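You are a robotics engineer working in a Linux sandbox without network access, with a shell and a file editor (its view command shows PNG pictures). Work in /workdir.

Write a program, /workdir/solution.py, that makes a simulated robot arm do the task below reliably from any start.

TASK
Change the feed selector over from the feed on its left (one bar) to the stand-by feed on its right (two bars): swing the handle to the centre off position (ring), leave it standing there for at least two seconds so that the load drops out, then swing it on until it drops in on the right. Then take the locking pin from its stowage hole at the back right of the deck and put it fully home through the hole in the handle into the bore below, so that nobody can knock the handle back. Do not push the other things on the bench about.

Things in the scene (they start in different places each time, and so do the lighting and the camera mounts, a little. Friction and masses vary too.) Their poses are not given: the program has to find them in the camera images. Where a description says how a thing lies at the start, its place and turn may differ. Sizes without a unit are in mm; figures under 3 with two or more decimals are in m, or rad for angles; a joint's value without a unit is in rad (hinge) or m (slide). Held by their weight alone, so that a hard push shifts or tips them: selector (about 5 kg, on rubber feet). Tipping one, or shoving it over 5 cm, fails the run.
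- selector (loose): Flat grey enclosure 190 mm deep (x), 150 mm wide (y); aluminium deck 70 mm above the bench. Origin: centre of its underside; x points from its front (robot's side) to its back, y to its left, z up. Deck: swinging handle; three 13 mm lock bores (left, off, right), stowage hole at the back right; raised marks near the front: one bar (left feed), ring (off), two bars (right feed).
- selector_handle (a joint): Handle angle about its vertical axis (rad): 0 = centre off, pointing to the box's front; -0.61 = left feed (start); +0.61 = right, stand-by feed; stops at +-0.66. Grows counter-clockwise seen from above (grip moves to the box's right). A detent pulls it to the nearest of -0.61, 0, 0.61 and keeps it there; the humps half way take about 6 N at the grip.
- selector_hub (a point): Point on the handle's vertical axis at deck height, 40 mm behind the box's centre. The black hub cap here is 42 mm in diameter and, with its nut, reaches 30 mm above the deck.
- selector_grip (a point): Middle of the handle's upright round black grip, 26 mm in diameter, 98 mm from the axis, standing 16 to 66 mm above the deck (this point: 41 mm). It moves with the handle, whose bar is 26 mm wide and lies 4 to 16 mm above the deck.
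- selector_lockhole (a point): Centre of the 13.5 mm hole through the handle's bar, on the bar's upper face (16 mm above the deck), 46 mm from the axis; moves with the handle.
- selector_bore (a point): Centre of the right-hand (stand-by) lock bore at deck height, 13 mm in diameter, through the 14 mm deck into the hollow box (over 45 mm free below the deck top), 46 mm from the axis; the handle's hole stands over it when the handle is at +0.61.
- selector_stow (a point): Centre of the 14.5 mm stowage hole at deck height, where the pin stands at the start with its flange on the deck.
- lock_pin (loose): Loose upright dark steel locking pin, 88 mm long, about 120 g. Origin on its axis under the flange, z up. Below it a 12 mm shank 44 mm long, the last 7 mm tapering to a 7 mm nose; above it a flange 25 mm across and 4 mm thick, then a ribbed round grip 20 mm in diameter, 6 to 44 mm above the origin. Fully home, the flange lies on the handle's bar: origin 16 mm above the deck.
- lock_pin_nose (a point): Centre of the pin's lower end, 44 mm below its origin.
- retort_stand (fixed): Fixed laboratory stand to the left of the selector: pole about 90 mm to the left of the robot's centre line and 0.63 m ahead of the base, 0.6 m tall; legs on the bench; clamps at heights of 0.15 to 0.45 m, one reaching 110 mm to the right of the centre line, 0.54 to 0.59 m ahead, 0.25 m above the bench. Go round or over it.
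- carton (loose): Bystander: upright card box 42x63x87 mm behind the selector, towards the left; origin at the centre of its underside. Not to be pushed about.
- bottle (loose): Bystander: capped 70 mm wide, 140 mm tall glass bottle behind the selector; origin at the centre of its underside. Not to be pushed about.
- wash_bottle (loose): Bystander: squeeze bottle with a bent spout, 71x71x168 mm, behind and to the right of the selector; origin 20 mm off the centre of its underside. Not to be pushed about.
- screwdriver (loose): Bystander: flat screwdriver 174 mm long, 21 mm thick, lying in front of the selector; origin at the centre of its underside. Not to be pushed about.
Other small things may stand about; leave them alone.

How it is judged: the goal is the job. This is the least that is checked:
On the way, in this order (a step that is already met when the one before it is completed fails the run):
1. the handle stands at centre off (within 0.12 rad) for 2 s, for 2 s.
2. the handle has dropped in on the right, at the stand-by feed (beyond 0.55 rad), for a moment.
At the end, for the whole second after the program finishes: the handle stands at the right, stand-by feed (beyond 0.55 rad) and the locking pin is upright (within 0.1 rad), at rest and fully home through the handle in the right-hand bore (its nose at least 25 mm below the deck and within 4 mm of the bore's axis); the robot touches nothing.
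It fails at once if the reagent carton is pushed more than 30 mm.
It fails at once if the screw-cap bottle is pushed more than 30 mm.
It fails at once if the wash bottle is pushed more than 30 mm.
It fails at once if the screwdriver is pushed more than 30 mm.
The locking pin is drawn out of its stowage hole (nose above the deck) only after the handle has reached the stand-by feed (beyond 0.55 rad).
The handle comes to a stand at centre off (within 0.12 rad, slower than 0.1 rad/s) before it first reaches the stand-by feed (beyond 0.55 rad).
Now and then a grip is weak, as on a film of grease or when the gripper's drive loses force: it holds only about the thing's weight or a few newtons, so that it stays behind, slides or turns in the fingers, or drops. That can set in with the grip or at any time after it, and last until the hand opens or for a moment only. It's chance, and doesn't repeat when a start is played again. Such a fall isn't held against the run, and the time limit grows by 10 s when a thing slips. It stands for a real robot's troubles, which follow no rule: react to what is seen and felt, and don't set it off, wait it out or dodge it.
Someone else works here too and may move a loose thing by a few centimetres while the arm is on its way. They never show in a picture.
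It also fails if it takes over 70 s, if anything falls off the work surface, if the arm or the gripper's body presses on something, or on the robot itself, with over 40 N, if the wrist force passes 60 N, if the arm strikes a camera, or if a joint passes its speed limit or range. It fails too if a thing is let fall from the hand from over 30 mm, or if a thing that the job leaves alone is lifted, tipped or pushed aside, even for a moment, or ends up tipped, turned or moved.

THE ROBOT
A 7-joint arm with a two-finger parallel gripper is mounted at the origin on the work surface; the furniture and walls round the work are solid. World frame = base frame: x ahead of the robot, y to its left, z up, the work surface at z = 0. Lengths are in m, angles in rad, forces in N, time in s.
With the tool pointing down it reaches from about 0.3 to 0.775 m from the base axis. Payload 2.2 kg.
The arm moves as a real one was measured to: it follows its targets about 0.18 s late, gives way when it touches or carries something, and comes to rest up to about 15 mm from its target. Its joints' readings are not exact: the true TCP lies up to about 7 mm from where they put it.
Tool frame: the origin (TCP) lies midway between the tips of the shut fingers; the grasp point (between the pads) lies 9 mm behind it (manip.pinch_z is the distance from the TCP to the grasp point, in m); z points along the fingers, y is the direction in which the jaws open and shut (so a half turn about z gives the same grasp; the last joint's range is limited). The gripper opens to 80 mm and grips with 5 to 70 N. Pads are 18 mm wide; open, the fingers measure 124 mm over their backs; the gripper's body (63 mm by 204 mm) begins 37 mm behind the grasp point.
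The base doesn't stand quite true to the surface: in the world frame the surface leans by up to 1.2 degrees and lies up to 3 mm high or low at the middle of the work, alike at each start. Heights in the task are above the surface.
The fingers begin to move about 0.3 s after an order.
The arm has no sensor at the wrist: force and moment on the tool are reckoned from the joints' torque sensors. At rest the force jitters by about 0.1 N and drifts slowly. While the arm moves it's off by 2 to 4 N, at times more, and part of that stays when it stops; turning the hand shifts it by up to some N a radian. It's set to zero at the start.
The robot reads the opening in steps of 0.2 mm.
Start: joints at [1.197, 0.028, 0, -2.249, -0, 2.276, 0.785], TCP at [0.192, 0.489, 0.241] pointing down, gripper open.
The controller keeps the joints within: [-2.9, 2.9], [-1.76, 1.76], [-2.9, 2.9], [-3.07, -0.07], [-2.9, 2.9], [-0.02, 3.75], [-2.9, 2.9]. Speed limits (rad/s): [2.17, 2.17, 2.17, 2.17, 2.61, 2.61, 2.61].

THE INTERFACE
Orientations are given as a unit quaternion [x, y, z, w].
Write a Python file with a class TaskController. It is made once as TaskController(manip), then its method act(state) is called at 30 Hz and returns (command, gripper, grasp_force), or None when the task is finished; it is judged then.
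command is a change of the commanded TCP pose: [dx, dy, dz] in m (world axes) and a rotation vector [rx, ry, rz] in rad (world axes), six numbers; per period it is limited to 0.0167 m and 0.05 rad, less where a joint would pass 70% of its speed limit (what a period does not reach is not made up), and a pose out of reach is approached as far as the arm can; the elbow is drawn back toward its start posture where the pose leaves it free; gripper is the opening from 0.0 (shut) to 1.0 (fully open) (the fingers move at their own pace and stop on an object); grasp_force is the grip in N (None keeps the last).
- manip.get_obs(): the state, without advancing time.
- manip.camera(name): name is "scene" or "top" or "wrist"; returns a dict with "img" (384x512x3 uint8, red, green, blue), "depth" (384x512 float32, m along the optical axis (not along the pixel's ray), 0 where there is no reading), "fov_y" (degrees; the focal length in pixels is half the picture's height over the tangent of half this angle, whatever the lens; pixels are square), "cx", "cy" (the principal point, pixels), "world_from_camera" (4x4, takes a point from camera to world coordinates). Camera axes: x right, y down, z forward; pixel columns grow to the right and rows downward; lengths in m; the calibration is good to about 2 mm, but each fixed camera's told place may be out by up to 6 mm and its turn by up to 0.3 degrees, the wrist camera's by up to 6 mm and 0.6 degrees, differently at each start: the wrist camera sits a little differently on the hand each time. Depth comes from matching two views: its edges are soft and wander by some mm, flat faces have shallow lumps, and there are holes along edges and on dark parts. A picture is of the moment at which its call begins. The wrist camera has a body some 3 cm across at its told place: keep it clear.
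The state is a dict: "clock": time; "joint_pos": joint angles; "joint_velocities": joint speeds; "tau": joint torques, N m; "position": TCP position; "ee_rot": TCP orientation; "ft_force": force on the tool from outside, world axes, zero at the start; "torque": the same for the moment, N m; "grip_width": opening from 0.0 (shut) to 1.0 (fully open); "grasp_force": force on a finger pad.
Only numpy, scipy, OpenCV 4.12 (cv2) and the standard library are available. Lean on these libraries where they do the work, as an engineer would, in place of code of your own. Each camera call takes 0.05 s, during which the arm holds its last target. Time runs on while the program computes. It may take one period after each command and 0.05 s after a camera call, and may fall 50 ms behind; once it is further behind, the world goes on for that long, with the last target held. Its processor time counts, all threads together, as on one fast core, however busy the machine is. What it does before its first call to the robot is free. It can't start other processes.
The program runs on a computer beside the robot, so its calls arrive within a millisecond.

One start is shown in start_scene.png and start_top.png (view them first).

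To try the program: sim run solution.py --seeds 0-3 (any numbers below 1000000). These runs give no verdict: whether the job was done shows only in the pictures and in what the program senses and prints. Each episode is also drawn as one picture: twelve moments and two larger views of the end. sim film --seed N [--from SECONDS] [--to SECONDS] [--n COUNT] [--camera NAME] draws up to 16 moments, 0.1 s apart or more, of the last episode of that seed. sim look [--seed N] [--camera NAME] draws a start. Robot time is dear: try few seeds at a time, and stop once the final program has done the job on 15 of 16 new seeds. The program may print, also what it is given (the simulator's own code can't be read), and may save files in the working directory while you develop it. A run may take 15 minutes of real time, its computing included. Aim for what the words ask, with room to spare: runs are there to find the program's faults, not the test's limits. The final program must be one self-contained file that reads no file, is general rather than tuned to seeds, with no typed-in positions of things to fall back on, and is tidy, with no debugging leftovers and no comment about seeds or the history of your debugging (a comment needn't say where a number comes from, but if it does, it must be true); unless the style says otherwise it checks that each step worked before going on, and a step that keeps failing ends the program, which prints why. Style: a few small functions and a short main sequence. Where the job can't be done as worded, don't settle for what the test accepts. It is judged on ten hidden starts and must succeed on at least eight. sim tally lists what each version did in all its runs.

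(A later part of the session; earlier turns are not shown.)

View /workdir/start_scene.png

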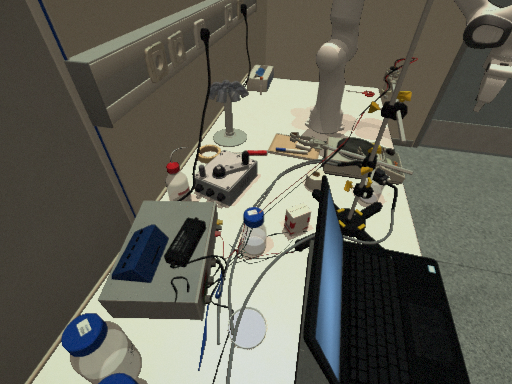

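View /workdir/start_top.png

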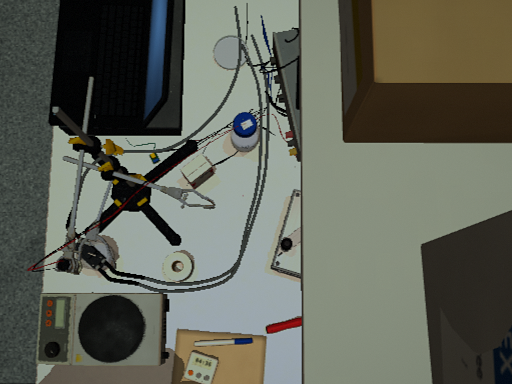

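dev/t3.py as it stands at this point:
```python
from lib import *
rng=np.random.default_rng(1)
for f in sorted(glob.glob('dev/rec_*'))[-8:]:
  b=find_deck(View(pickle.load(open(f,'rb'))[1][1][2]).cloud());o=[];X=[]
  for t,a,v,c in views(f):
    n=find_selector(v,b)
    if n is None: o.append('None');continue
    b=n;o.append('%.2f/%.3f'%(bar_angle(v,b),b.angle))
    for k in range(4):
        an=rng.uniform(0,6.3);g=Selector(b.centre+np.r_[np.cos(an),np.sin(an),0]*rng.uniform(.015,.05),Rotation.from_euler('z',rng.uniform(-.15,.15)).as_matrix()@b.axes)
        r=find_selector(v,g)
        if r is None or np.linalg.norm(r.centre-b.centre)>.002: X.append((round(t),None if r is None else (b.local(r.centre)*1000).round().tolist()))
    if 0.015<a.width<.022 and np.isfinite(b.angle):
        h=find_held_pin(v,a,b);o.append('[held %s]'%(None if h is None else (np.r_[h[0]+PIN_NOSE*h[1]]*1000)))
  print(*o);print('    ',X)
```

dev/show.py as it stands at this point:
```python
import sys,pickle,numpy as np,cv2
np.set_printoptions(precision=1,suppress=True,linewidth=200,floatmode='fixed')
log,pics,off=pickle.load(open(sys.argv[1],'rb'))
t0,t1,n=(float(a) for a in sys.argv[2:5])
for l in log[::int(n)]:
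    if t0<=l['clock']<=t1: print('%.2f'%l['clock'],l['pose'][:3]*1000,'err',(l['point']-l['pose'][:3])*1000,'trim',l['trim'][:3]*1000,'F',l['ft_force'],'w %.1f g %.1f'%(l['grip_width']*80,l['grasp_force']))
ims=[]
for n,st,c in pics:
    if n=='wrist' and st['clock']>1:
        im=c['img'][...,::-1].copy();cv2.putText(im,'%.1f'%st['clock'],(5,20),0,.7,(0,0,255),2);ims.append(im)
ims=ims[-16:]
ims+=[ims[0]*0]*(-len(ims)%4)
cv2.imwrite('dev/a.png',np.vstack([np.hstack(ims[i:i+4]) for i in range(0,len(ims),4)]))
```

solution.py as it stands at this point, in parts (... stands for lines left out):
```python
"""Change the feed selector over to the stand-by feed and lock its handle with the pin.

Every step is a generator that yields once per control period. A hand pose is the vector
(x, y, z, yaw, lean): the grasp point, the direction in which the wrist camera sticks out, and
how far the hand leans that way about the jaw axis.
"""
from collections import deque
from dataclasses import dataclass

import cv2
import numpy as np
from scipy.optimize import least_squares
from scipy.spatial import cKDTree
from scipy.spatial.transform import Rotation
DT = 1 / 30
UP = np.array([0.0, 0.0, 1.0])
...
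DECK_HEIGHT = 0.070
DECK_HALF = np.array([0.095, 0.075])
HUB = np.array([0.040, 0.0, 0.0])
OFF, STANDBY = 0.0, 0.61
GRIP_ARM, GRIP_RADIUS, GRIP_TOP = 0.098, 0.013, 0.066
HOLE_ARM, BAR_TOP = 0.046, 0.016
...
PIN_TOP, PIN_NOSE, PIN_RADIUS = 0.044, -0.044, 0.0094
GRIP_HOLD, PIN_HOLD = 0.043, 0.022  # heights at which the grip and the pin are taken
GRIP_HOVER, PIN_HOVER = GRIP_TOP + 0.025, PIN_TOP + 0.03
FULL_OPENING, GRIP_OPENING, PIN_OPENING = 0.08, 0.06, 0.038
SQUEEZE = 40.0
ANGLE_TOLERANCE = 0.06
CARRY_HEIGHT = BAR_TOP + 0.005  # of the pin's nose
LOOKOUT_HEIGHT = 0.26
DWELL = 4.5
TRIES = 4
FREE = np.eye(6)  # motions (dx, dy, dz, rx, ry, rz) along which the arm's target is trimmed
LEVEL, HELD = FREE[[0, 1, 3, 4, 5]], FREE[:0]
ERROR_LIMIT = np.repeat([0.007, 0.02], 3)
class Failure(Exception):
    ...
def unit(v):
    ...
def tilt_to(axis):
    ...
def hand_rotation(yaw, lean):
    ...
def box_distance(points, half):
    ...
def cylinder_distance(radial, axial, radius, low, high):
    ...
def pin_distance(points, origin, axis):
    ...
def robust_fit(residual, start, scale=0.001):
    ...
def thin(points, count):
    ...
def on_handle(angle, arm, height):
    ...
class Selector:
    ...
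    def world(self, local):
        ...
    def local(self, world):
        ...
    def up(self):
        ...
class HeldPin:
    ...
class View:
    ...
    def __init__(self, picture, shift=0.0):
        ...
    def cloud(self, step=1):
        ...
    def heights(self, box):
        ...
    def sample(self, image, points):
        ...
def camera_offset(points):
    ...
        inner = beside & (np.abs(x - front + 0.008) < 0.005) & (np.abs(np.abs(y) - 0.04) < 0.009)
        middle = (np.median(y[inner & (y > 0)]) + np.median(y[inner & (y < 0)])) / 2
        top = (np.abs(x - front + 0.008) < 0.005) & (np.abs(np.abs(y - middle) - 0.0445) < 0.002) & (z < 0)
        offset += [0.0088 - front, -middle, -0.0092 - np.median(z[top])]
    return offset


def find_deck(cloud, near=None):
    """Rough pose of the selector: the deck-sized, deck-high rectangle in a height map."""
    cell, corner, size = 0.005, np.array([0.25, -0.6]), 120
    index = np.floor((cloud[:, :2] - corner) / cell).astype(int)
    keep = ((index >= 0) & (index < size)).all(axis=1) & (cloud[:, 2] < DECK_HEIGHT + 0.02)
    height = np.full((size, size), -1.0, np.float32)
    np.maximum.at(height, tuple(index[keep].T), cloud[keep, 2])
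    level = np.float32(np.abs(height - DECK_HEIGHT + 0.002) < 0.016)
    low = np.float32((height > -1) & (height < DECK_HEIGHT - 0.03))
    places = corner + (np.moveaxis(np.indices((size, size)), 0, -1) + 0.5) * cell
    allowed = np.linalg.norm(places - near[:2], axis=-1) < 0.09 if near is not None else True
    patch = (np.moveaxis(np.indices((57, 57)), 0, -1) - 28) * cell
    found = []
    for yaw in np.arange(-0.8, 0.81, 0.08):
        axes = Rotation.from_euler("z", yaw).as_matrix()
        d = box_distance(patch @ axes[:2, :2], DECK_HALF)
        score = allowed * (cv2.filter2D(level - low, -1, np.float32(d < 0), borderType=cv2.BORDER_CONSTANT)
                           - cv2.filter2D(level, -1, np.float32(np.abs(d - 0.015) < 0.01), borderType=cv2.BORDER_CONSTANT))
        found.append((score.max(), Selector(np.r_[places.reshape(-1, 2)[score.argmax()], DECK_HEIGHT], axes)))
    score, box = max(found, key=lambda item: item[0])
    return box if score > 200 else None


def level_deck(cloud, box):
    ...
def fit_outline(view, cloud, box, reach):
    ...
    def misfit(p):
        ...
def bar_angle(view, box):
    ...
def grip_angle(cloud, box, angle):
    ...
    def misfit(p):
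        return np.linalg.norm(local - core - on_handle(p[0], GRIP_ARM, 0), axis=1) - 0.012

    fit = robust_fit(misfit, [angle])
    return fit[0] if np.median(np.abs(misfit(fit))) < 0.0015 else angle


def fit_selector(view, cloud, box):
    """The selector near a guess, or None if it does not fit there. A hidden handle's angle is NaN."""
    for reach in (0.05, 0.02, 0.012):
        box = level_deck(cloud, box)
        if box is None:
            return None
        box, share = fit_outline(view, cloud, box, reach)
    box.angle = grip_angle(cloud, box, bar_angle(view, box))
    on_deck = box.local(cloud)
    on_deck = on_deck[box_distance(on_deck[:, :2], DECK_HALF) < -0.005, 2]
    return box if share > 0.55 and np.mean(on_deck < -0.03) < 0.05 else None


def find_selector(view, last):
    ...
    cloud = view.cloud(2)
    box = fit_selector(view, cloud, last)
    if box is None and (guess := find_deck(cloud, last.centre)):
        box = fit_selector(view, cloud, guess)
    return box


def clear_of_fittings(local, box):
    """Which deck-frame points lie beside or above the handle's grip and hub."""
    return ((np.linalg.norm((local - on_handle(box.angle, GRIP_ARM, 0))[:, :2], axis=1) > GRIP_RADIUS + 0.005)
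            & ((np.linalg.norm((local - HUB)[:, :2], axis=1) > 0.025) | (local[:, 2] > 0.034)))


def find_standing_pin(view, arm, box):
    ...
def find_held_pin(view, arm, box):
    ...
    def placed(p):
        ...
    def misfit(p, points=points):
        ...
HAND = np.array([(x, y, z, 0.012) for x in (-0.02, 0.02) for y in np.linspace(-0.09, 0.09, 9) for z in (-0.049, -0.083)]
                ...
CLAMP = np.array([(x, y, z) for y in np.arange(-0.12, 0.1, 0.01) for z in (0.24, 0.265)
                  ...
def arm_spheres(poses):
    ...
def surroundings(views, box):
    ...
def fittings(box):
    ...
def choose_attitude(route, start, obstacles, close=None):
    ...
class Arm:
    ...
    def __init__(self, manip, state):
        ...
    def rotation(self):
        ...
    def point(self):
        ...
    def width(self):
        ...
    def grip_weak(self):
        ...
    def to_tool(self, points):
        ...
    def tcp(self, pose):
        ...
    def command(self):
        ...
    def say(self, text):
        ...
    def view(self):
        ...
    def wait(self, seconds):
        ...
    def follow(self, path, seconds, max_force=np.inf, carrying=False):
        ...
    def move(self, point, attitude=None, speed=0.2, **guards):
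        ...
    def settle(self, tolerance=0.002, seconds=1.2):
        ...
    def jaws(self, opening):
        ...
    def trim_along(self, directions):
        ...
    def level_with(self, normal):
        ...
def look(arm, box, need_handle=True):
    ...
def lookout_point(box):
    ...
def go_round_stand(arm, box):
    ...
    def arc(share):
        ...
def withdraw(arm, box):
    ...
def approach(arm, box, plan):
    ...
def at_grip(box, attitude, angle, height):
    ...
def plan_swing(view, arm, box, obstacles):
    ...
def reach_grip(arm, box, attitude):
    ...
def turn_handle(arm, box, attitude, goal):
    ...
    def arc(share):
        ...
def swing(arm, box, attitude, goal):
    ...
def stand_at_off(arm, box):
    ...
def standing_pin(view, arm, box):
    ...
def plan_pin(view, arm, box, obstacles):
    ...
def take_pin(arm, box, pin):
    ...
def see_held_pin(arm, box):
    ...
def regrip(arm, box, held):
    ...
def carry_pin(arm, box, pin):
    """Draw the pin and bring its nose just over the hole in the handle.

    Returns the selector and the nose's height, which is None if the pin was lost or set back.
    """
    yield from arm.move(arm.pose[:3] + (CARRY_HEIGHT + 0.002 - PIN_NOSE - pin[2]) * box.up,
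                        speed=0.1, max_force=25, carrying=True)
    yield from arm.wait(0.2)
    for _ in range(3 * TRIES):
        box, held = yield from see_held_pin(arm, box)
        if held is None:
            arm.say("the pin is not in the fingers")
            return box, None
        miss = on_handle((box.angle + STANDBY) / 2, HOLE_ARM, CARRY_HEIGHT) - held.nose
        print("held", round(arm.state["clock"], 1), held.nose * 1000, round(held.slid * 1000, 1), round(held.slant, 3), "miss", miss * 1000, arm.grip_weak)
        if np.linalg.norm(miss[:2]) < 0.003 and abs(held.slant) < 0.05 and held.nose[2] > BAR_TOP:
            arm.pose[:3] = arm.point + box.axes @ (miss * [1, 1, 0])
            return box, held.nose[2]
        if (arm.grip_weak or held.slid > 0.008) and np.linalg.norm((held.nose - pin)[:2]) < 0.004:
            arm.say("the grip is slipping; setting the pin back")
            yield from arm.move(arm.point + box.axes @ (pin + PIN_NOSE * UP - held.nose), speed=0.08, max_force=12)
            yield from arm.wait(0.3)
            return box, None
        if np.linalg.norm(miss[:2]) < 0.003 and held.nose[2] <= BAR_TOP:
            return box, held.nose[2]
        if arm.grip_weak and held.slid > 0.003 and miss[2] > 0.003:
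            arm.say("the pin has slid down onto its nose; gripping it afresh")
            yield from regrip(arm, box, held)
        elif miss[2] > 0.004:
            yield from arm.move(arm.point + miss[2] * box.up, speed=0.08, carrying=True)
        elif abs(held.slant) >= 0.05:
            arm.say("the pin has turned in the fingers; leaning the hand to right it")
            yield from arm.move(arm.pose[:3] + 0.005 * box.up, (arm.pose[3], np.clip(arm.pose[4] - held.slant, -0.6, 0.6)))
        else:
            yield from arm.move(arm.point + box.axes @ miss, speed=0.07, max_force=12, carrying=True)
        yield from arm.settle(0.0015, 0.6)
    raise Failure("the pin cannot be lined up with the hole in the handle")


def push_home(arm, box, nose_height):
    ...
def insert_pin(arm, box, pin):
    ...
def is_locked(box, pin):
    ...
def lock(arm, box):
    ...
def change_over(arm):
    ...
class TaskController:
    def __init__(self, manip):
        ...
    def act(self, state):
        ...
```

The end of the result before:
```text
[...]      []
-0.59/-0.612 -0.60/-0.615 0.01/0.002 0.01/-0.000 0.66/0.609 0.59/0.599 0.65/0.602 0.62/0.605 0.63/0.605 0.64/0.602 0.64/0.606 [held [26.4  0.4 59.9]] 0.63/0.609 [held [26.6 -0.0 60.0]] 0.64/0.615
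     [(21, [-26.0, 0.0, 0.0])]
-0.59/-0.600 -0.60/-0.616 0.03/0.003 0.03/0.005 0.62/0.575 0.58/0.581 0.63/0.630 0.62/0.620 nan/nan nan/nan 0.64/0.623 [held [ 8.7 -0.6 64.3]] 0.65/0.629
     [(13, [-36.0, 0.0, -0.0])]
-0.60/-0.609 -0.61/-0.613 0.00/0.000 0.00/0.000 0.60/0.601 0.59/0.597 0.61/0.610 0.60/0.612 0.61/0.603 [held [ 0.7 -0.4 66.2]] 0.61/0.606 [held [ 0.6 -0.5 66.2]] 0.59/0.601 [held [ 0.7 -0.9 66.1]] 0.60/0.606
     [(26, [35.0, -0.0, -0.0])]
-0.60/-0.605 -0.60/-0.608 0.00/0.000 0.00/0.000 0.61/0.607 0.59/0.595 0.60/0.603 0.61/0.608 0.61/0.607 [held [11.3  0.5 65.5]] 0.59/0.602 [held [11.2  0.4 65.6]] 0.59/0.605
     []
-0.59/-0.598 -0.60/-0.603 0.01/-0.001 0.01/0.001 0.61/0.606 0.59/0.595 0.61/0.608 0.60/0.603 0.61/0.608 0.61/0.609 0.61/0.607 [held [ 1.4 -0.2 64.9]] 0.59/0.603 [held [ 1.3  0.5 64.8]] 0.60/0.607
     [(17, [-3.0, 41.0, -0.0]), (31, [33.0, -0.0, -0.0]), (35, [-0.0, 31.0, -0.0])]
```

```bash
cd /workdir; python3 - <<'E'
s=open('solution.py').read()
def cut(a,b,new):
    global s
    i=s.index(a);j=s.index(b,i);s=s[:i]+new+s[j:]
cut("def fit_selector(","def clear_of",'''def fills_outline(view, box):
    """Whether the deck is seen all over its outline and not beyond it."""
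    grid = np.stack(np.meshgrid(np.arange(-0.12, 0.121, 0.004), np.arange(-0.1, 0.101, 0.004), [0.0]), -1)[:, :, 0]
    height = view.sample(view.heights(box), box.world(grid))
    outside = box_distance(grid[..., :2], DECK_HALF)
    deck = np.abs(height) < 0.003
    wrong = (deck & (outside > 0.004)) | ((height < -0.01) & (outside < -0.006) & (outside > -0.035))
    return wrong.sum() < 0.06 * deck.sum()


def fit_selector(view, cloud, box):
    """The selector near a guess, or None if it does not fit there. A hidden handle's angle is NaN."""
    for reach in (0.05, 0.02, 0.012):
        box = level_deck(cloud, box)
        if box is None:
            return None
        box, share = fit_outline(view, cloud, box, reach)
    if share < 0.55 or not fills_outline(view, box):
        return None
    box.angle = grip_angle(cloud, box, bar_angle(view, box))
    return box


def find_selector(view, last):
    """The selector in a wrist picture: where it was last, else some centimetres from there."""
    cloud = view.cloud(2)
    shifts = sorted(itertools.product((0, 0.035, -0.035), (0, 0.035, -0.035), (0,)), key=np.linalg.norm)
    fits = (fit_selector(view, cloud, Selector(last.world(shift), last.axes)) for shift in np.array(shifts))
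    return next(filter(None, fits), None)


''')
s=s.replace("from collections","import itertools\nfrom collections")
s=s.replace("def find_deck(cloud, near=None):","def find_deck(cloud):")
s=s.replace("    allowed = np.linalg.norm(places - near[:2], axis=-1) < 0.09 if near is not None else True\n","")
s=s.replace("""allowed * (cv2.filter2D(level - low, -1, np.float32(d < 0), borderType=cv2.BORDER_CONSTANT)
                           - cv2""","""(cv2.filter2D(level - low, -1, np.float32(d < 0), borderType=cv2.BORDER_CONSTANT)
                 - cv2""")
open('solution.py','w').write(s)
E
sed -i 's/\[-8:\]/[-16:]/; s/.015,.05/.015,.06/; s/-.15,.15/-.25,.25/' dev/t3.py; python3 dev/t3.py | cut -c1-200
cat > dev/inj.py <<'E'

# dev only: emulate a grip failing mid-carry (fingers let go for a few periods, then 5 N until opened)
_TC2=TaskController
class TaskController(_TC2):
    n=None; done=False
    def act(s,st):
        r=super().act(st)
        if r is None: return None
        c,g,f=r;a=s.arm
        holding=0.017<a.width<0.021 and st['grasp_force']>30
        if not holding and s.n is None: s.p0=None
        elif s.p0 is None: s.p0=a.point
        if s.n is None and holding and np.linalg.norm((a.pose[:3]-s.p0)[:2])>DIST: s.n=0; print('inject',st['clock'])
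        if s.n is not None and not s.done:
            s.n+=1
            if g>.26: s.done=True
            elif s.n<=TICKS: g=.0202/.08;f=5.
            elif s.n>7 or True: f=5.
        return c,g,f
E
cat > dev/goinj.sh <<'E'
cd /workdir; (cat solution.py dev/rec.py dev/inj.py; echo "DIST=$2;TICKS=$3") > dev/runinj.py; sim run dev/runinj.py --seeds $1
E
bash dev/goinj.sh 14,15 0.002 4
```

```text
-0.59/-0.596 -0.61/-0.612 0.02/-0.001 0.64/0.613 0.59/0.605 0.61/0.613 0.61/0.615 [held [ 0.8 -1.8 66.3]] 0.60/0.597 [held [ 0.8 -1.7 66.3]] 0.60/0.600 [held [ 0.9 -1.3 66.3]] 0.60/0.603
     []
-0.58/-0.606 -0.60/-0.609 0.03/0.002 0.64/0.605 0.60/0.597 0.60/0.608 0.60/0.603 [held [-18.5   0.6  63.7]] 0.59/0.597 [held [-17.9  -0.8  63.9]] 0.60/0.605
     []
-0.60/-0.609 -0.61/-0.612 0.01/0.000 0.00/0.000 0.61/0.608 0.59/0.596 0.61/0.606
     []
-0.60/-0.605 -0.61/-0.606 -0.61/-0.609 -0.61/-0.610 0.00/0.000 0.60/0.609 0.59/0.600 0.61/0.612 0.61/0.608 [held [ 1.9 -0.0 65.2]] 0.61/0.606 [held [ 1.6  0.3 65.2]] 0.59/0.600 [held [ 1.9  0.3 65.2]]
     []
-0.59/-0.598 -0.60/-0.606 0.01/0.001 0.62/0.611 0.58/0.599 0.61/0.607 0.60/0.606 [held [11.4 -0.2 65.2]] 0.60/0.601 [held [11.1  0.4 65.2]] 0.60/0.607
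     []
-0.59/-0.609 -0.60/-0.616 0.03/0.002 0.61/0.601 0.60/0.613 0.61/0.613 0.62/0.617 [held [ 1.6 -0.2 65.6]] 0.61/0.610 [held [ 1.6  0.3 65.5]] 0.61/0.615
     []
-0.59/-0.605 -0.60/-0.608 0.02/0.002 0.01/-0.000 0.62/0.615 0.60/0.600 0.63/0.625 0.62/0.623 [held [19.3 -0.2 63.0]] 0.61/0.621 [held [19.2 -0.3 62.9]] 0.60/0.613
     []
-0.60/-0.608 -0.61/-0.612 0.00/0.000 0.00/0.000 0.62/0.609 0.59/0.599 0.63/0.630 nan/nan nan/nan nan/nan nan/nan
     []
-0.60/-0.607 -0.61/-0.612 0.01/0.006 0.01/0.007 0.61/0.605 0.58/0.598 0.61/0.610 0.61/0.615 0.62/0.610 [held [19.7 -0.7 62.5]] 0.58/0.596 [held [19.9 -0.5 62.2]] 0.59/0.611
     []
-0.60/-0.608 -0.61/-0.611 0.01/0.000 0.00/0.000 0.61/0.605 0.59/0.598 0.61/0.610 0.62/0.620 nan/nan 0.62/0.609 [held [-0.1 -0.2 66.1]] 0.62/0.618
     []
-0.59/-0.605 -0.61/-0.609 0.01/0.005 0.02/0.003 0.62/0.605 0.59/0.599 0.62/0.604 0.62/0.606 nan/nan nan/nan 0.63/0.617 [held [18.5 -0.1 63.6]] 0.63/0.618
     []
-0.59/-0.612 -0.60/-0.615 0.01/0.002 0.01/-0.000 0.66/0.609 0.59/0.599 0.65/0.602 0.62/0.605 0.63/0.605 0.64/0.602 0.64/0.606 [held [26.4  0.4 59.9]] 0.63/0.609 [held [26.6 -0.0 60.0]] 0.64/0.615
     []
-0.59/-0.600 -0.60/-0.616 0.03/0.003 0.03/0.005 0.62/0.575 0.58/0.581 0.63/0.630 0.62/0.620 nan/nan nan/nan 0.64/0.623 [held [ 8.7 -0.6 64.3]] 0.65/0.629
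     []
-0.60/-0.609 -0.61/-0.613 0.00/0.000 0.00/0.000 0.60/0.601 0.59/0.597 0.61/0.610 0.60/0.612 0.61/0.603 [held [ 0.7 -0.4 66.2]] 0.61/0.606 [held [ 0.6 -0.5 66.2]] 0.59/0.601 [held [ 0.7 -0.9 66.1]] 0.6
     []
-0.60/-0.605 -0.60/-0.608 0.00/0.000 0.00/0.000 0.61/0.607 0.59/0.595 0.60/0.603 0.61/0.608 0.61/0.607 [held [11.3  0.5 65.5]] 0.59/0.602 [held [11.2  0.4 65.6]] 0.59/0.605
     []
-0.59/-0.598 -0.60/-0.603 0.01/-0.001 0.01/0.001 0.61/0.606 0.59/0.595 0.61/0.608 0.60/0.603 0.61/0.608 0.61/0.609 0.61/0.607 [held [ 1.4 -0.2 64.9]] 0.59/0.603 [held [ 1.3  0.5 64.8]] 0.60/0.607
     []
seed 14: ran (46.87 s, 0.62 s of it while the program computed)
  peaks (forces smoothed over 0.04 s; joint_speed as a share of its limit): {'wrist_N': 12.1, 'joint_speed': 0.56}
  printed:
    hand yaw -1.0, lean 0.00: 47 mm of room
     12.2 s: handle at 0.00 rad, wanted 0.00
     21.1 s: handle at 0.61 rad, wanted 0.61
    hand yaw 0.0, lean 0.15: 24 mm of room
    pin 26.9 [ 0.0768 -0.0419 -0.0002] 0.6092662309712358
    held 30.8 [ 74.5792 -40.7287  17.2932] -0.3 0.011 miss [-72.2927  14.3906   3.7068] False
    inject 30.8833
     31.5 s: the pin is not in the fingers
    pin 33.2 [ 0.077  -0.0411 -0.0002] 0.606064716002943
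    held 36.6 [ 75.3343 -40.7565  16.9884] 0.8 0.009 miss [-73.0899  14.4788   4.0116] False
    held 37.5 [ 75.933  -40.344   21.7051] 0.8 0.011 miss [-73.6886  14.0663  -0.7051] False
    held 39.6 [  0.8466 -24.9709  21.2315] 0.8 0.008 miss [ 1.4568 -1.3914 -0.2315] False
    pushed 43.6 -0.0005395607359995544
    pin 45.4 [ 0.0026 -0.0263  0.0158] 0.6188606890998628
     45.4 s: the pin is home
    dev/rec_216327754.pkl
seed 15: ran (46.43 s, 0.49 s of it while the program computed)
  peaks (forces smoothed over 0.04 s; joint_speed as a share of its limit): {'wrist_N': 19.13, 'joint_speed': 0.55}
  printed:
    hand yaw -1.0, lean 0.00: 50 mm of room
     11.7 s: handle at 0.00 rad, wanted 0.00
     20.6 s: handle at 0.61 rad, wanted 0.61
    hand yaw 2.8, lean 0.00: 25 mm of room
    pin 26.7 [ 0.077  -0.0419 -0.0001] 0.6246103766129382
    held 30.9 [ 76.5546 -42.3004  18.7641] -0.0 -0.001 miss [-74.0712  15.6826   2.2359] False
    inject 30.9833
    held 31.1 [ 76.9538 -42.1846  19.187 ] -0.0 0.003 miss [-74.5128  15.6266   1.813 ] True
     31.1 s: the grip is slipping; setting the pin back
    pin 33.9 [ 0.0771 -0.042  -0.0002] 0.6150708137063984
    held 37.7 [ 76.1817 -43.1447  19.2619] -0.2 0.002 miss [-73.728   16.5689   1.7381] False
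    held 39.3 [  2.2773 -26.8266  20.2382] -0.2 0.009 miss [-0.0742  0.6085  0.7618] False
    pushed 43.1167 -0.0006317937901447676
    pin 44.9 [ 0.0025 -0.0263  0.0158] 0.6067431459754489
     44.9 s: the pin is home
    dev/rec_216340697.pkl
seed 14 drawn, picture: /workdir/pics/film_36_14.png
seed 15 drawn, picture: /workdir/pics/film_36_15.png
2 run
```

```bash
cd /workdir; cat > dev/peak.py <<'E'
import pickle,numpy as np,sys
for f in sys.argv[1:]:
    log=pickle.load(open(f,'rb'))[0]
    F=np.array([l['ft_force'] for l in log]);d=np.linalg.norm(F[12:]-F[:-12],axis=1);T=np.array([l['clock'] for l in log])[12:];o=[]
    for _ in range(4):
        i=d.argmax();o.append('%.1fs:%.0fN'%(T[i],d[i]));d[max(0,i-30):i+30]=0
    print(f,*o)
E
python3 dev/peak.py dev/rec_2163*; sed -i 's/elif miss\[2\] > 0.004/elif miss[2] > 0.005/' solution.py; bash dev/goinj.sh 16,17,18 0.04 4
```

```text
dev/rec_216327754.pkl 10.0s:13N 9.0s:12N 18.6s:11N 44.1s:9N
dev/rec_216340697.pkl 31.9s:46N 10.1s:12N 43.6s:10N 33.7s:8N
seed 16: ran (47.34 s, 0.84 s of it while the program computed)
  peaks (forces smoothed over 0.04 s; joint_speed as a share of its limit): {'wrist_N': 14.57, 'joint_speed': 0.58}
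  printed:
    hand yaw 0.6, lean 0.00: 31 mm of room
     14.0 s: handle at 0.00 rad, wanted 0.00
     22.9 s: handle at 0.60 rad, wanted 0.61
    hand yaw 2.8, lean 0.00: 30 mm of room
    pin 27.9 [ 0.0771 -0.0415 -0.0002] 0.6157947752856936
    held 32.0 [ 77.4431 -41.1958  17.9705] 0.1 0.004 miss [-75.0497  14.7053   3.0295] False
    inject 32.75
    held 33.4 [ 46.1822 -34.5246   0.3104] 24.1 0.0 miss [-44.0082   8.3483  20.6896] True
     33.4 s: the pin has slid down onto its nose; gripping it afresh
    held 37.6 [ 51.5838 -36.3102   4.3869] 11.7 0.009 miss [-49.3457  10.0417  16.6131] False
    held 38.3 [ 51.3456 -35.8072  21.9755] 11.8 0.013 miss [-49.114    9.548   -0.9755] False
    held 40.0 [ -0.0281 -26.1692  20.4346] 11.6 0.009 miss [ 2.2043 -0.0103  0.5654] False
    pushed 44.1917 -0.00041302535393748785
    pin 45.9 [ 0.0024 -0.0265  0.0159] 0.6093702329349968
     45.9 s: the pin is home
    dev/rec_216484739.pkl
seed 17: ran (40.48 s, 0.64 s of it while the program computed)
  peaks (forces smoothed over 0.04 s; joint_speed as a share of its limit): {'wrist_N': 10.78, 'joint_speed': 0.59}
  printed:
    hand yaw -1.6, lean 0.15: 39 mm of room
     12.7 s: handle at 0.00 rad, wanted 0.00
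     21.6 s: handle at 0.61 rad, wanted 0.61
    hand yaw -0.4, lean 0.30: 24 mm of room
    pin 28.0 [ 0.0768 -0.0418 -0.0004] 0.6095728154321103
    held 31.8 [ 74.7467 -41.5619  17.8872] 0.0 0.012 miss [-72.4561  15.218    3.1128] False
    inject 32.6
    held 33.2 [ 44.2696 -32.9869  -0.5416] 24.6 0.02 miss [-41.9044   6.5364  21.5416] True
     33.2 s: the pin has slid down onto its nose; gripping it afresh
     37.4 s: the pin is not in the fingers
    Giving up: the pin is not to be seen standing on the selector
    dev/rec_216445777.pkl
seed 18: ran (45.78 s, 0.74 s of it while the program computed)
  peaks (forces smoothed over 0.04 s; joint_speed as a share of its limit): {'wrist_N': 10.49, 'joint_speed': 0.57}
  printed:
    hand yaw -1.0, lean 0.00: 46 mm of room
     12.4 s: handle at 0.00 rad, wanted 0.00
     21.3 s: handle at 0.60 rad, wanted 0.61
    hand yaw 1.4, lean 0.15: 23 mm of room
    pin 26.4 [ 0.0769 -0.042   0.    ] 0.6108392132263966
    held 30.6 [ 78.3474 -42.0535  20.1897] -0.3 0.008 miss [-76.0073  15.6389   0.8103] False
    inject 31.3833
    held 32.0 [ 44.8999 -34.7393   1.6076] 23.3 0.011 miss [-42.608    8.3935  19.3924] True
     32.0 s: the pin has slid down onto its nose; gripping it afresh
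    held 36.2 [ 46.3252 -36.1365   4.0797] 16.1 0.017 miss [-43.9897   9.7283  16.9203] False
    held 37.3 [ 46.1014 -35.7804  22.9299] 16.0 0.014 miss [-43.842    9.4811  -1.9299] False
    held 39.0 [ -0.2358 -26.1252  20.0465] 16.1 0.012 miss [ 2.4584 -0.1211  0.9535] False
    pushed 42.6083 -0.003450021540964264
    pin 44.3 [ 0.0026 -0.0261  0.0162] 0.6111267292208115
     44.3 s: the pin is home
    dev/rec_216483199.pkl
seed 16 drawn, picture: /workdir/pics/film_39_16.png
seed 17 drawn, picture: /workdir/pics/film_39_17.png
seed 18 drawn, picture: /workdir/pics/film_39_18.png
3 run
```

```bash
cd /workdir; python3 dev/show.py dev/rec_216340697.pkl 30.8 33 2; echo; python3 dev/show.py dev/rec_216484739.pkl 32.6 38 4; echo;  python3 dev/show.py dev/rec_216445777.pkl 32.5 38 4; sim film --seed 17 --from 32.6 --to 37.4 --n 16 --camera wrist
```

```text
30.80 [ 550.3 -312.9  162.8] err [ 1.6 -1.6 -2.9] trim [-4.0  3.3 -0.3] F [-5.6 -1.4  0.4] w 18.9 g 40.0
30.87 [ 550.3 -312.9  162.8] err [ 0.8 -1.0 -3.7] trim [-3.7  3.2  2.3] F [-4.7 -1.9 -0.1] w 18.9 g 40.0
30.98 [ 549.7 -312.7  162.8] err [ 1.2 -0.9 -4.1] trim [-3.7  3.2  4.3] F [-4.1 -1.5  1.0] w 18.9 g 40.0
31.05 [ 550.9 -313.5  158.8] err [0.1 0.0 0.1] trim [-4.0  3.3  5.7] F [-4.4 -0.9  0.9] w 19.6 g 5.0
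31.12 [ 550.9 -313.5  158.5] err [0.2 0.1 0.7] trim [-4.5  3.5  6.8] F [-4.4 -0.2  1.4] w 19.6 g 5.0
31.23 [ 551.0 -313.5  157.1] err [0.2 0.1 2.1] trim [-4.6  3.4  6.5] F [-4.5 -0.1  1.1] w 19.6 g 5.0
31.30 [ 551.0 -313.5  154.7] err [0.1 0.1 4.6] trim [-4.6  3.3  5.9] F [-4.3  0.0  1.2] w 19.9 g 1.0
31.37 [ 551.0 -313.6  151.1] err [0.1 0.2 8.2] trim [-4.6  3.3  4.9] F [-4.5 -0.0  2.8] w 20.1 g 0.0
31.43 [ 551.1 -313.6  146.5] err [ 0.0  0.3 12.8] trim [-4.5  3.1  3.3] F [-4.3  0.3  2.6] w 20.1 g 0.0
31.50 [ 551.2 -313.7  141.0] err [-0.5  0.6 17.8] trim [-4.1  2.7  0.9] F [-4.5 -1.6  3.2] w 19.2 g 0.0
31.57 [ 551.2 -313.8  135.5] err [-1.5  1.3 21.8] trim [-3.0  1.9 -2.0] F [-5.1 -1.4  3.5] w 14.1 g 0.0
31.63 [ 551.3 -313.8  130.1] err [-2.2  1.9 24.1] trim [-1.8  1.0 -4.8] F [-5.7 -0.4  2.1] w 7.8 g 0.0
31.70 [ 551.4 -313.9  124.6] err [-2.4  2.1 24.2] trim [-0.9  0.1 -6.3] F [-4.7 -0.3  4.4] w 2.2 g 0.0
31.77 [ 551.5 -314.0  119.1] err [-2.2  2.2 22.5] trim [-0.4 -0.6 -6.1] F [-4.1 -0.8  4.5] w 0.5 g 0.0
31.83 [ 551.5 -314.0  113.6] err [-2.0  2.2 19.6] trim [-0.1 -1.3 -4.1] F [-4.6 -0.8  3.6] w 0.5 g 0.0
31.90 [ 549.9 -312.1  125.4] err [0.0 0.0 0.0] trim [ 0.2 -1.7 -1.7] F [-11.6   1.2  48.8] w 0.5 g 27.9
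31.97 [ 549.9 -312.1  125.4] err [ 1.6 -1.3  0.5] trim [-1.0 -1.0 -7.4] F [-5.4 -0.3 17.4] w 0.5 g 9.1
32.03 [ 549.9 -312.1  125.4] err [ 1.9 -1.4  0.8] trim [ -1.6  -0.7 -12.1] F [-5.4 -0.2  5.0] w 0.5 g 1.8
32.10 [ 549.9 -312.1  125.4] err [ 1.8 -1.4  0.7] trim [ -2.3  -0.1 -12.1] F [-4.8  0.2  7.6] w 0.5 g 2.8
32.17 [ 549.9 -312.1  125.4] err [ 1.8 -1.4  0.7] trim [ -3.1   0.6 -11.6] F [-4.7  0.1  7.7] w 0.5 g 2.9
32.23 [ 549.9 -312.1  125.4] err [ 1.8 -1.3  0.6] trim [ -3.1   0.6 -11.6] F [-4.1 -0.5  8.2] w 0.5 g 3.0
32.30 [ 549.9 -312.1  125.4] err [ 1.7 -1.3  0.6] trim [ -3.1   0.6 -11.6] F [-4.1 -0.9  8.1] w 0.5 g 3.1
32.37 [ 549.9 -312.1  125.4] err [ 1.7 -1.3  0.6] trim [ -3.1   0.6 -11.6] F [-4.2 -1.1  8.2] w 0.5 g 3.1
32.43 [ 549.9 -312.1  125.4] err [ 1.7 -1.3  0.6] trim [ -3.1   0.6 -11.6] F [-4.3 -0.9  8.1] w 0.5 g 3.2
32.50 [ 549.9 -312.1  125.4] err [ 1.7 -1.3  0.6] trim [ -3.1   0.6 -11.6] F [-4.1 -0.9  8.1] w 0.5 g 3.2
32.57 [ 549.9 -312.1  125.4] err [ 1.7 -1.3  0.6] trim [ -3.1   0.6 -11.6] F [-3.7 -1.0  7.7] w 3.9 g 2.9
32.63 [ 549.9 -312.1  125.4] err [ 1.7 -1.3  0.6] trim [ -3.1   0.6 -11.6] F [-3.8 -1.1  7.2] w 9.7 g 2.6
32.70 [ 549.9 -312.1  125.4] err [ 1.8 -1.1  0.5] trim [ -3.1   0.6 -11.6] F [-3.9 -0.8  6.8] w 16.0 g 2.5
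32.77 [ 549.9 -312.1  125.4] err [ 1.9 -0.8  0.5] trim [ -3.1   0.6 -11.6] F [-3.7  0.0  7.0] w 22.6 g 2.5
32.83 [ 549.9 -312.1  125.4] err [ 2.0 -0.5  0.4] trim [ -3.1   0.6 -11.6] F [-3.9  0.2  6.4] w 29.3 g 2.1
32.90 [ 549.9 -312.1  125.4] err [ 2.0 -0.4  0.2] trim [ -3.1   0.6 -11.6] F [-3.6  0.4  6.4] w 35.2 g 2.2
32.97 [ 549.9 -312.1  125.4] err [ 2.0 -0.3  0.0] trim [ -3.1   0.6 -11.6] F [-3.6  0.6  6.6] w 37.3 g 2.2

32.65 [ 584.4 -371.4  161.3] err [16.6 -5.4  0.4] trim [-8.2  3.9  5.1] F [ 5.8  0.9 -1.4] w 18.9 g 40.0
32.78 [ 592.7 -373.9  161.5] err [0.0 0.0 0.0] trim [-9.6  4.1  5.0] F [ 3.8  2.8 -0.5] w 19.6 g 5.0
32.92 [ 592.7 -373.9  161.5] err [-8.2  3.0 -0.1] trim [-8.5  3.4  5.0] F [ 0.9  1.7 -0.3] w 19.6 g 5.0
33.05 [ 592.7 -373.9  161.5] err [-9.2  3.7  1.3] trim [-0.2 -0.1  3.3] F [ 3.3  0.7 -1.0] w 19.6 g 5.0
33.18 [ 592.7 -373.9  161.5] err [-8.7  3.6  1.6] trim [ 4.7 -2.6  2.1] F [ 3.6  2.8 -0.2] w 20.1 g 0.0
33.32 [ 592.7 -373.9  161.5] err [-8.0  3.2  2.2] trim [ 9.3 -4.6  0.3] F [ 3.9  3.3 -2.1] w 19.2 g 5.0
33.56 [ 591.8 -373.6  161.8] err [-1.5 -0.6  2.0] trim [ 8.8 -2.8 -1.3] F [2.5 3.9 0.9] w 19.2 g 5.0
33.69 [ 588.7 -372.4  162.6] err [ 2.8 -2.1  0.4] trim [ 8.4 -2.0 -1.9] F [3.4 1.7 0.9] w 19.2 g 5.0
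33.83 [ 585.7 -371.2  163.5] err [ 4.9 -2.1 -1.1] trim [ 8.2 -2.2 -1.5] F [1.2 2.0 0.2] w 19.2 g 5.0
33.96 [ 584.7 -370.8  163.8] err [ 5.7 -2.4 -1.5] trim [ 5.1 -0.9 -0.6] F [1.5 1.9 0.2] w 19.2 g 5.0
34.09 [ 584.7 -370.8  163.8] err [ 5.7 -2.4 -1.5] trim [0.5 0.9 0.6] F [1.7 1.9 0.2] w 19.2 g 5.0
34.23 [ 584.7 -370.8  163.8] err [ 5.2 -2.0 -1.6] trim [-3.1  2.3  1.8] F [2.1 3.2 0.4] w 19.2 g 5.0
34.36 [ 584.7 -370.8  163.8] err [ 2.9 -0.7 -1.6] trim [-3.9  2.0  3.0] F [ 3.3  3.8 -0.1] w 19.2 g 5.0
34.49 [ 584.7 -370.8  163.8] err [ 0.2  0.5 -1.1] trim [-2.5  1.0  3.5] F [4.2 2.6 0.4] w 19.2 g 5.0
34.62 [ 584.7 -370.8  163.8] err [-0.7  0.7  0.0] trim [-1.3  0.3  2.8] F [ 3.8  3.2 -0.1] w 19.2 g 5.0
34.76 [ 584.7 -370.8  163.6] err [-0.5  0.5  0.9] trim [-1.0  0.1  1.9] F [ 3.5  3.0 -1.1] w 18.9 g 5.0
34.89 [ 584.7 -370.8  161.2] err [-0.2  0.4  3.2] trim [-1.1 -0.1  1.5] F [ 2.2  3.7 -0.4] w 18.9 g 5.0
35.02 [ 584.8 -370.9  156.0] err [-0.2  0.3  8.0] trim [-1.1 -0.1  0.5] F [ 2.8  2.8 -1.2] w 18.9 g 5.0
35.16 [ 584.8 -370.9  149.2] err [-1.1  0.8 12.8] trim [ 0.1 -0.7 -1.7] F [2.7 2.1 0.9] w 19.4 g 5.0
35.29 [ 584.8 -371.0  143.3] err [-1.5  1.0 16.0] trim [ 1.4 -1.6 -6.5] F [2.1 3.7 4.7] w 19.4 g 5.0
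35.42 [ 584.8 -371.0  140.2] err [-0.2  0.3 18.6] trim [  0.8  -1.3 -12.5] F [ 2.0  2.6 10.5] w 19.4 g 5.0
35.56 [ 584.8 -370.9  158.5] err [-0.1 -0.1 -1.4] trim [  0.6  -1.1 -17.2] F [ 0.7  3.1 10.1] w 19.4 g 5.0
35.69 [ 584.8 -370.9  158.5] err [-0.1 -0.1 -1.4] trim [  0.7  -1.0 -19.0] F [1.1 2.9 8.5] w 19.4 g 5.0
35.83 [ 584.8 -370.9  158.5] err [-0.4  0.0 -1.5] trim [  1.1  -1.1 -16.0] F [ 1.4  2.8 10.4] w 19.4 g 5.0
35.96 [ 584.8 -370.9  158.5] err [-1.2  0.4 -1.4] trim [  2.3  -1.5 -14.6] F [1.6 2.0 8.7] w 19.4 g 5.0
36.09 [ 584.8 -370.9  158.5] err [-1.8  0.6 -1.4] trim [  3.9  -2.1 -13.7] F [3.2 1.7 6.7] w 19.4 g 5.0
36.23 [ 584.8 -370.9  158.5] err [-1.9  0.6 -1.3] trim [  5.2  -2.5 -12.8] F [3.7 2.3 5.9] w 19.4 g 5.0
36.36 [ 584.8 -370.9  158.5] err [-1.7  0.5 -1.3] trim [  6.2  -2.8 -12.0] F [3.6 2.6 4.9] w 18.7 g 40.0
36.49 [ 584.8 -370.9  158.5] err [-1.3  0.2 -1.2] trim [  6.2  -2.8 -12.0] F [3.6 2.8 4.6] w 18.7 g 40.0
36.62 [ 584.8 -370.9  158.5] err [-1.3  0.2 -1.7] trim [  6.2  -2.8 -12.0] F [3.5 2.9 0.4] w 21.8 g 0.0
36.76 [ 584.8 -370.9  158.5] err [-2.6  1.1 -7.0] trim [  6.2  -2.8 -12.0] F [3.5 5.2 0.2] w 20.9 g 0.0
36.89 [ 584.8 -370.9  158.5] err [-2.3  0.9 -7.7] trim [  6.2  -2.8 -12.0] F [2.0 5.4 0.7] w 18.9 g 40.0
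37.02 [ 584.8 -370.9  158.5] err [-2.2  0.9 -7.7] trim [ 7.0 -3.1 -9.6] F [1.8 5.2 0.9] w 18.9 g 40.0
37.16 [ 584.8 -370.9  158.5] err [-2.2  0.8 -7.6] trim [ 8.5 -3.7 -5.0] F [ 1.7  5.2 -0.5] w 18.9 g 40.0
37.29 [ 584.8 -370.9  158.5] err [-1.9  0.7 -7.3] trim [ 9.7 -4.1 -0.3] F [ 2.1  5.3 -1.8] w 18.9 g 40.0
37.42 [ 584.8 -370.9  158.5] err [-0.6 -0.1 -5.5] trim [ 9.5 -3.7  2.7] F [ 3.2  2.3 -2.5] w 18.9 g 40.0
37.56 [ 584.8 -370.9  158.5] err [ 1.0 -1.0 -3.4] trim [ 7.8 -2.5  3.7] F [ 4.7  2.3 -2.9] w 18.9 g 40.0
37.74 [ 585.1 -371.1  161.3] err [ 1.4 -0.7 -5.5] trim [ 6.4 -1.9  5.1] F [ 4.2  2.0 -2.2] w 18.9 g 40.0
37.88 [ 585.5 -371.4  166.7] err [ 1.1 -0.5 -9.7] trim [ 5.1 -1.2  6.7] F [ 3.4  1.9 -2.4] w 18.9 g 40.0

32.53 [ 545.0 -250.2  161.8] err [19.4 -4.9  0.7] trim [-10.4   4.0   5.4] F [ 5.8 -3.5 -1.4] w 18.9 g 40.0
32.67 [ 556.7 -251.8  162.1] err [-2.6  0.9 -0.1] trim [-11.2   2.1   5.5] F [ 4.0 -1.4 -0.2] w 19.6 g 5.0
32.80 [ 556.7 -251.8  162.1] err [-9.4  3.2  1.3] trim [-7.7  0.3  3.9] F [ 4.3 -1.5 -0.9] w 19.6 g 5.0
32.93 [ 556.7 -251.8  162.1] err [-9.4  3.1  2.6] trim [-0.0 -2.0  1.4] F [ 4.5 -2.6 -0.1] w 19.9 g 0.0
33.07 [ 556.7 -251.8  162.1] err [-9.1  3.0  2.7] trim [ 4.6 -4.1 -0.5] F [ 3.1 -2.5 -1.4] w 19.2 g 5.0
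33.20 [ 556.7 -251.8  162.1] err [-7.6  2.3  2.3] trim [ 9.3 -5.3 -1.8] F [ 3.9 -1.4 -0.1] w 18.9 g 5.0
33.38 [ 555.0 -251.3  162.5] err [ 0.2 -0.9  1.5] trim [ 7.2 -3.5 -2.9] F [ 3.6 -1.9  3.5] w 18.9 g 5.0
33.52 [ 551.6 -250.1  163.4] err [ 4.7 -2.6  0.5] trim [ 5.9 -2.3 -3.8] F [ 4.0 -2.7  3.2] w 18.9 g 5.0
33.65 [ 548.6 -249.2  164.1] err [ 6.3 -2.9 -0.3] trim [ 4.8 -1.4 -4.0] F [ 2.2 -1.7  5.8] w 19.2 g 5.0
33.78 [ 548.1 -249.0  164.2] err [ 6.7 -2.9 -0.4] trim [ 0.4  0.4 -3.8] F [ 2.3 -2.1  4.9] w 18.9 g 5.0
33.92 [ 548.1 -249.0  164.2] err [ 6.5 -2.7 -0.3] trim [-4.6  2.3 -3.4] F [ 3.3 -2.4  4.6] w 18.9 g 5.0
34.05 [ 548.1 -249.0  164.2] err [ 4.5 -1.8 -0.2] trim [-6.9  3.1 -3.3] F [ 4.0 -2.3  5.5] w 18.9 g 5.0
34.18 [ 548.1 -249.0  164.2] err [ 0.8 -0.2 -0.1] trim [-5.4  2.3 -3.3] F [ 4.8 -2.0  4.1] w 18.9 g 5.0
34.32 [ 548.1 -249.0  163.1] err [-1.4  0.8  0.9] trim [-3.0  1.1 -3.2] F [ 1.8 -2.1  4.1] w 18.9 g 5.0
34.45 [ 548.1 -249.1  159.3] err [-0.8  0.7  4.8] trim [-2.6  0.8 -3.4] F [ 1.7 -1.7  4.1] w 18.9 g 5.0
34.58 [ 548.1 -249.2  152.8] err [ 0.2  0.3 11.1] trim [-3.5  1.0 -5.7] F [ 3.2 -0.5  6.4] w 19.2 g 5.0
34.72 [ 548.1 -249.4  145.9] err [ 0.7  0.2 17.6] trim [ -4.3   1.1 -12.1] F [ 3.1 -0.2 10.2] w 19.2 g 5.0
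34.85 [ 548.1 -249.4  141.4] err [ 0.3  0.5 19.8] trim [ -4.4   0.8 -17.4] F [ 2.8 -0.8 11.5] w 19.4 g 5.0
34.98 [ 548.1 -249.5  139.6] err [-1.8  1.5 14.0] trim [ -2.0  -0.7 -21.0] F [ 2.8 -1.6 12.2] w 19.4 g 5.0
35.12 [ 548.1 -249.5  139.6] err [-2.5  1.7  4.9] trim [  0.2  -2.1 -20.0] F [ 3.6 -0.7 10.6] w 19.6 g 5.0
35.25 [ 548.1 -249.5  139.6] err [-2.4  1.7 -0.5] trim [  1.8  -3.2 -17.0] F [ 2.4 -1.9 10.2] w 19.6 g 5.0
35.38 [ 548.1 -249.5  139.6] err [-2.1  1.6 -0.8] trim [  3.1  -4.2 -16.4] F [ 1.6 -1.6  9.8] w 19.6 g 5.0
35.52 [ 548.1 -249.5  139.6] err [-2.1  1.6 -0.8] trim [  4.5  -5.3 -15.9] F [ 1.4 -1.8 10.0] w 19.6 g 5.0
35.65 [ 548.1 -249.5  139.6] err [-1.9  1.5 -0.7] trim [  5.6  -6.2 -15.5] F [ 1.5 -1.5  9.3] w 19.6 g 5.0
35.78 [ 548.1 -249.5  139.6] err [-1.8  1.4 -0.6] trim [  6.8  -7.1 -15.1] F [ 1.2 -1.1  8.3] w 19.6 g 5.0
35.92 [ 548.1 -249.5  139.6] err [-1.7  1.3 -0.6] trim [  7.9  -7.9 -14.8] F [ 1.1 -0.9  7.7] w 18.9 g 40.0
36.05 [ 548.1 -249.5  139.6] err [-1.3  1.0 -0.6] trim [  7.9  -7.9 -14.8] F [ 0.5 -0.5  7.0] w 18.9 g 40.0
36.18 [ 548.1 -249.5  139.6] err [-0.7  0.4 -1.3] trim [  7.9  -7.9 -14.8] F [ 2.0 -1.2  1.0] w 22.1 g 0.0
36.32 [ 548.1 -249.5  139.6] err [-1.0 -0.0 -7.4] trim [  7.9  -7.9 -14.8] F [ 2.6 -1.4  1.7] w 21.1 g 0.0
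36.45 [ 548.1 -249.5  139.6] err [ -1.2  -0.3 -12.0] trim [  7.9  -7.9 -14.8] F [ 3.6 -1.3  1.5] w 9.0 g 0.0
36.58 [ 548.1 -249.5  139.6] err [ -0.8  -0.4 -12.9] trim [  7.9  -7.9 -14.8] F [ 2.7 -0.3  1.3] w 0.7 g 0.0
36.72 [ 548.1 -249.5  139.6] err [ -0.2  -0.7 -12.2] trim [  7.8  -7.7 -13.6] F [2.7 0.2 1.8] w 0.5 g 0.1
36.85 [ 548.1 -249.5  139.6] err [  0.3  -0.9 -11.8] trim [ 7.4 -7.0 -8.9] F [2.1 1.0 1.1] w 0.5 g 0.1
36.98 [ 548.1 -249.5  139.6] err [  1.2  -1.4 -11.0] trim [ 6.1 -5.9 -4.3] F [ 0.1 -0.8  0.5] w 0.5 g 0.0
37.12 [ 548.1 -249.5  139.6] err [ 2.3 -1.9 -9.8] trim [ 3.8 -4.3  0.4] F [ 1.8 -0.2  0.6] w 0.5 g 0.0
37.25 [ 548.1 -249.5  139.6] err [ 2.3 -1.8 -7.5] trim [ 2.2 -3.1  5.1] F [2.9 0.3 0.9] w 0.5 g 0.0
37.43 [ 548.1 -249.5  139.6] err [ 1.3 -1.4 -1.2] trim [ 1.9 -2.6  5.9] F [ 2.8 -2.2 -0.8] w 0.5 g 0.0
37.57 [ 548.1 -249.5  139.6] err [ 1.2 -1.4  2.1] trim [ 1.9 -2.6  5.9] F [ 4.7 -1.4  0.6] w 0.5 g 0.0
37.70 [ 548.1 -249.5  139.6] err [ 1.2 -1.4  2.7] trim [ 1.9 -2.6  5.9] F [ 3.7 -2.2 -0.2] w 0.5 g 0.0
37.83 [ 548.1 -249.5  139.6] err [ 1.2 -1.4  2.7] trim [ 1.9 -2.6  5.9] F [ 3.8 -2.3  0.2] w 9.7 g 0.0
37.97 [ 548.1 -249.5  139.6] err [ 1.1 -1.4  2.7] trim [ 1.9 -2.6  5.9] F [ 3.8 -2.1  0.4] w 22.6 g 0.0
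picture: /workdir/pics/part_1_17.png
```

View /workdir/pics/part_1_17.png

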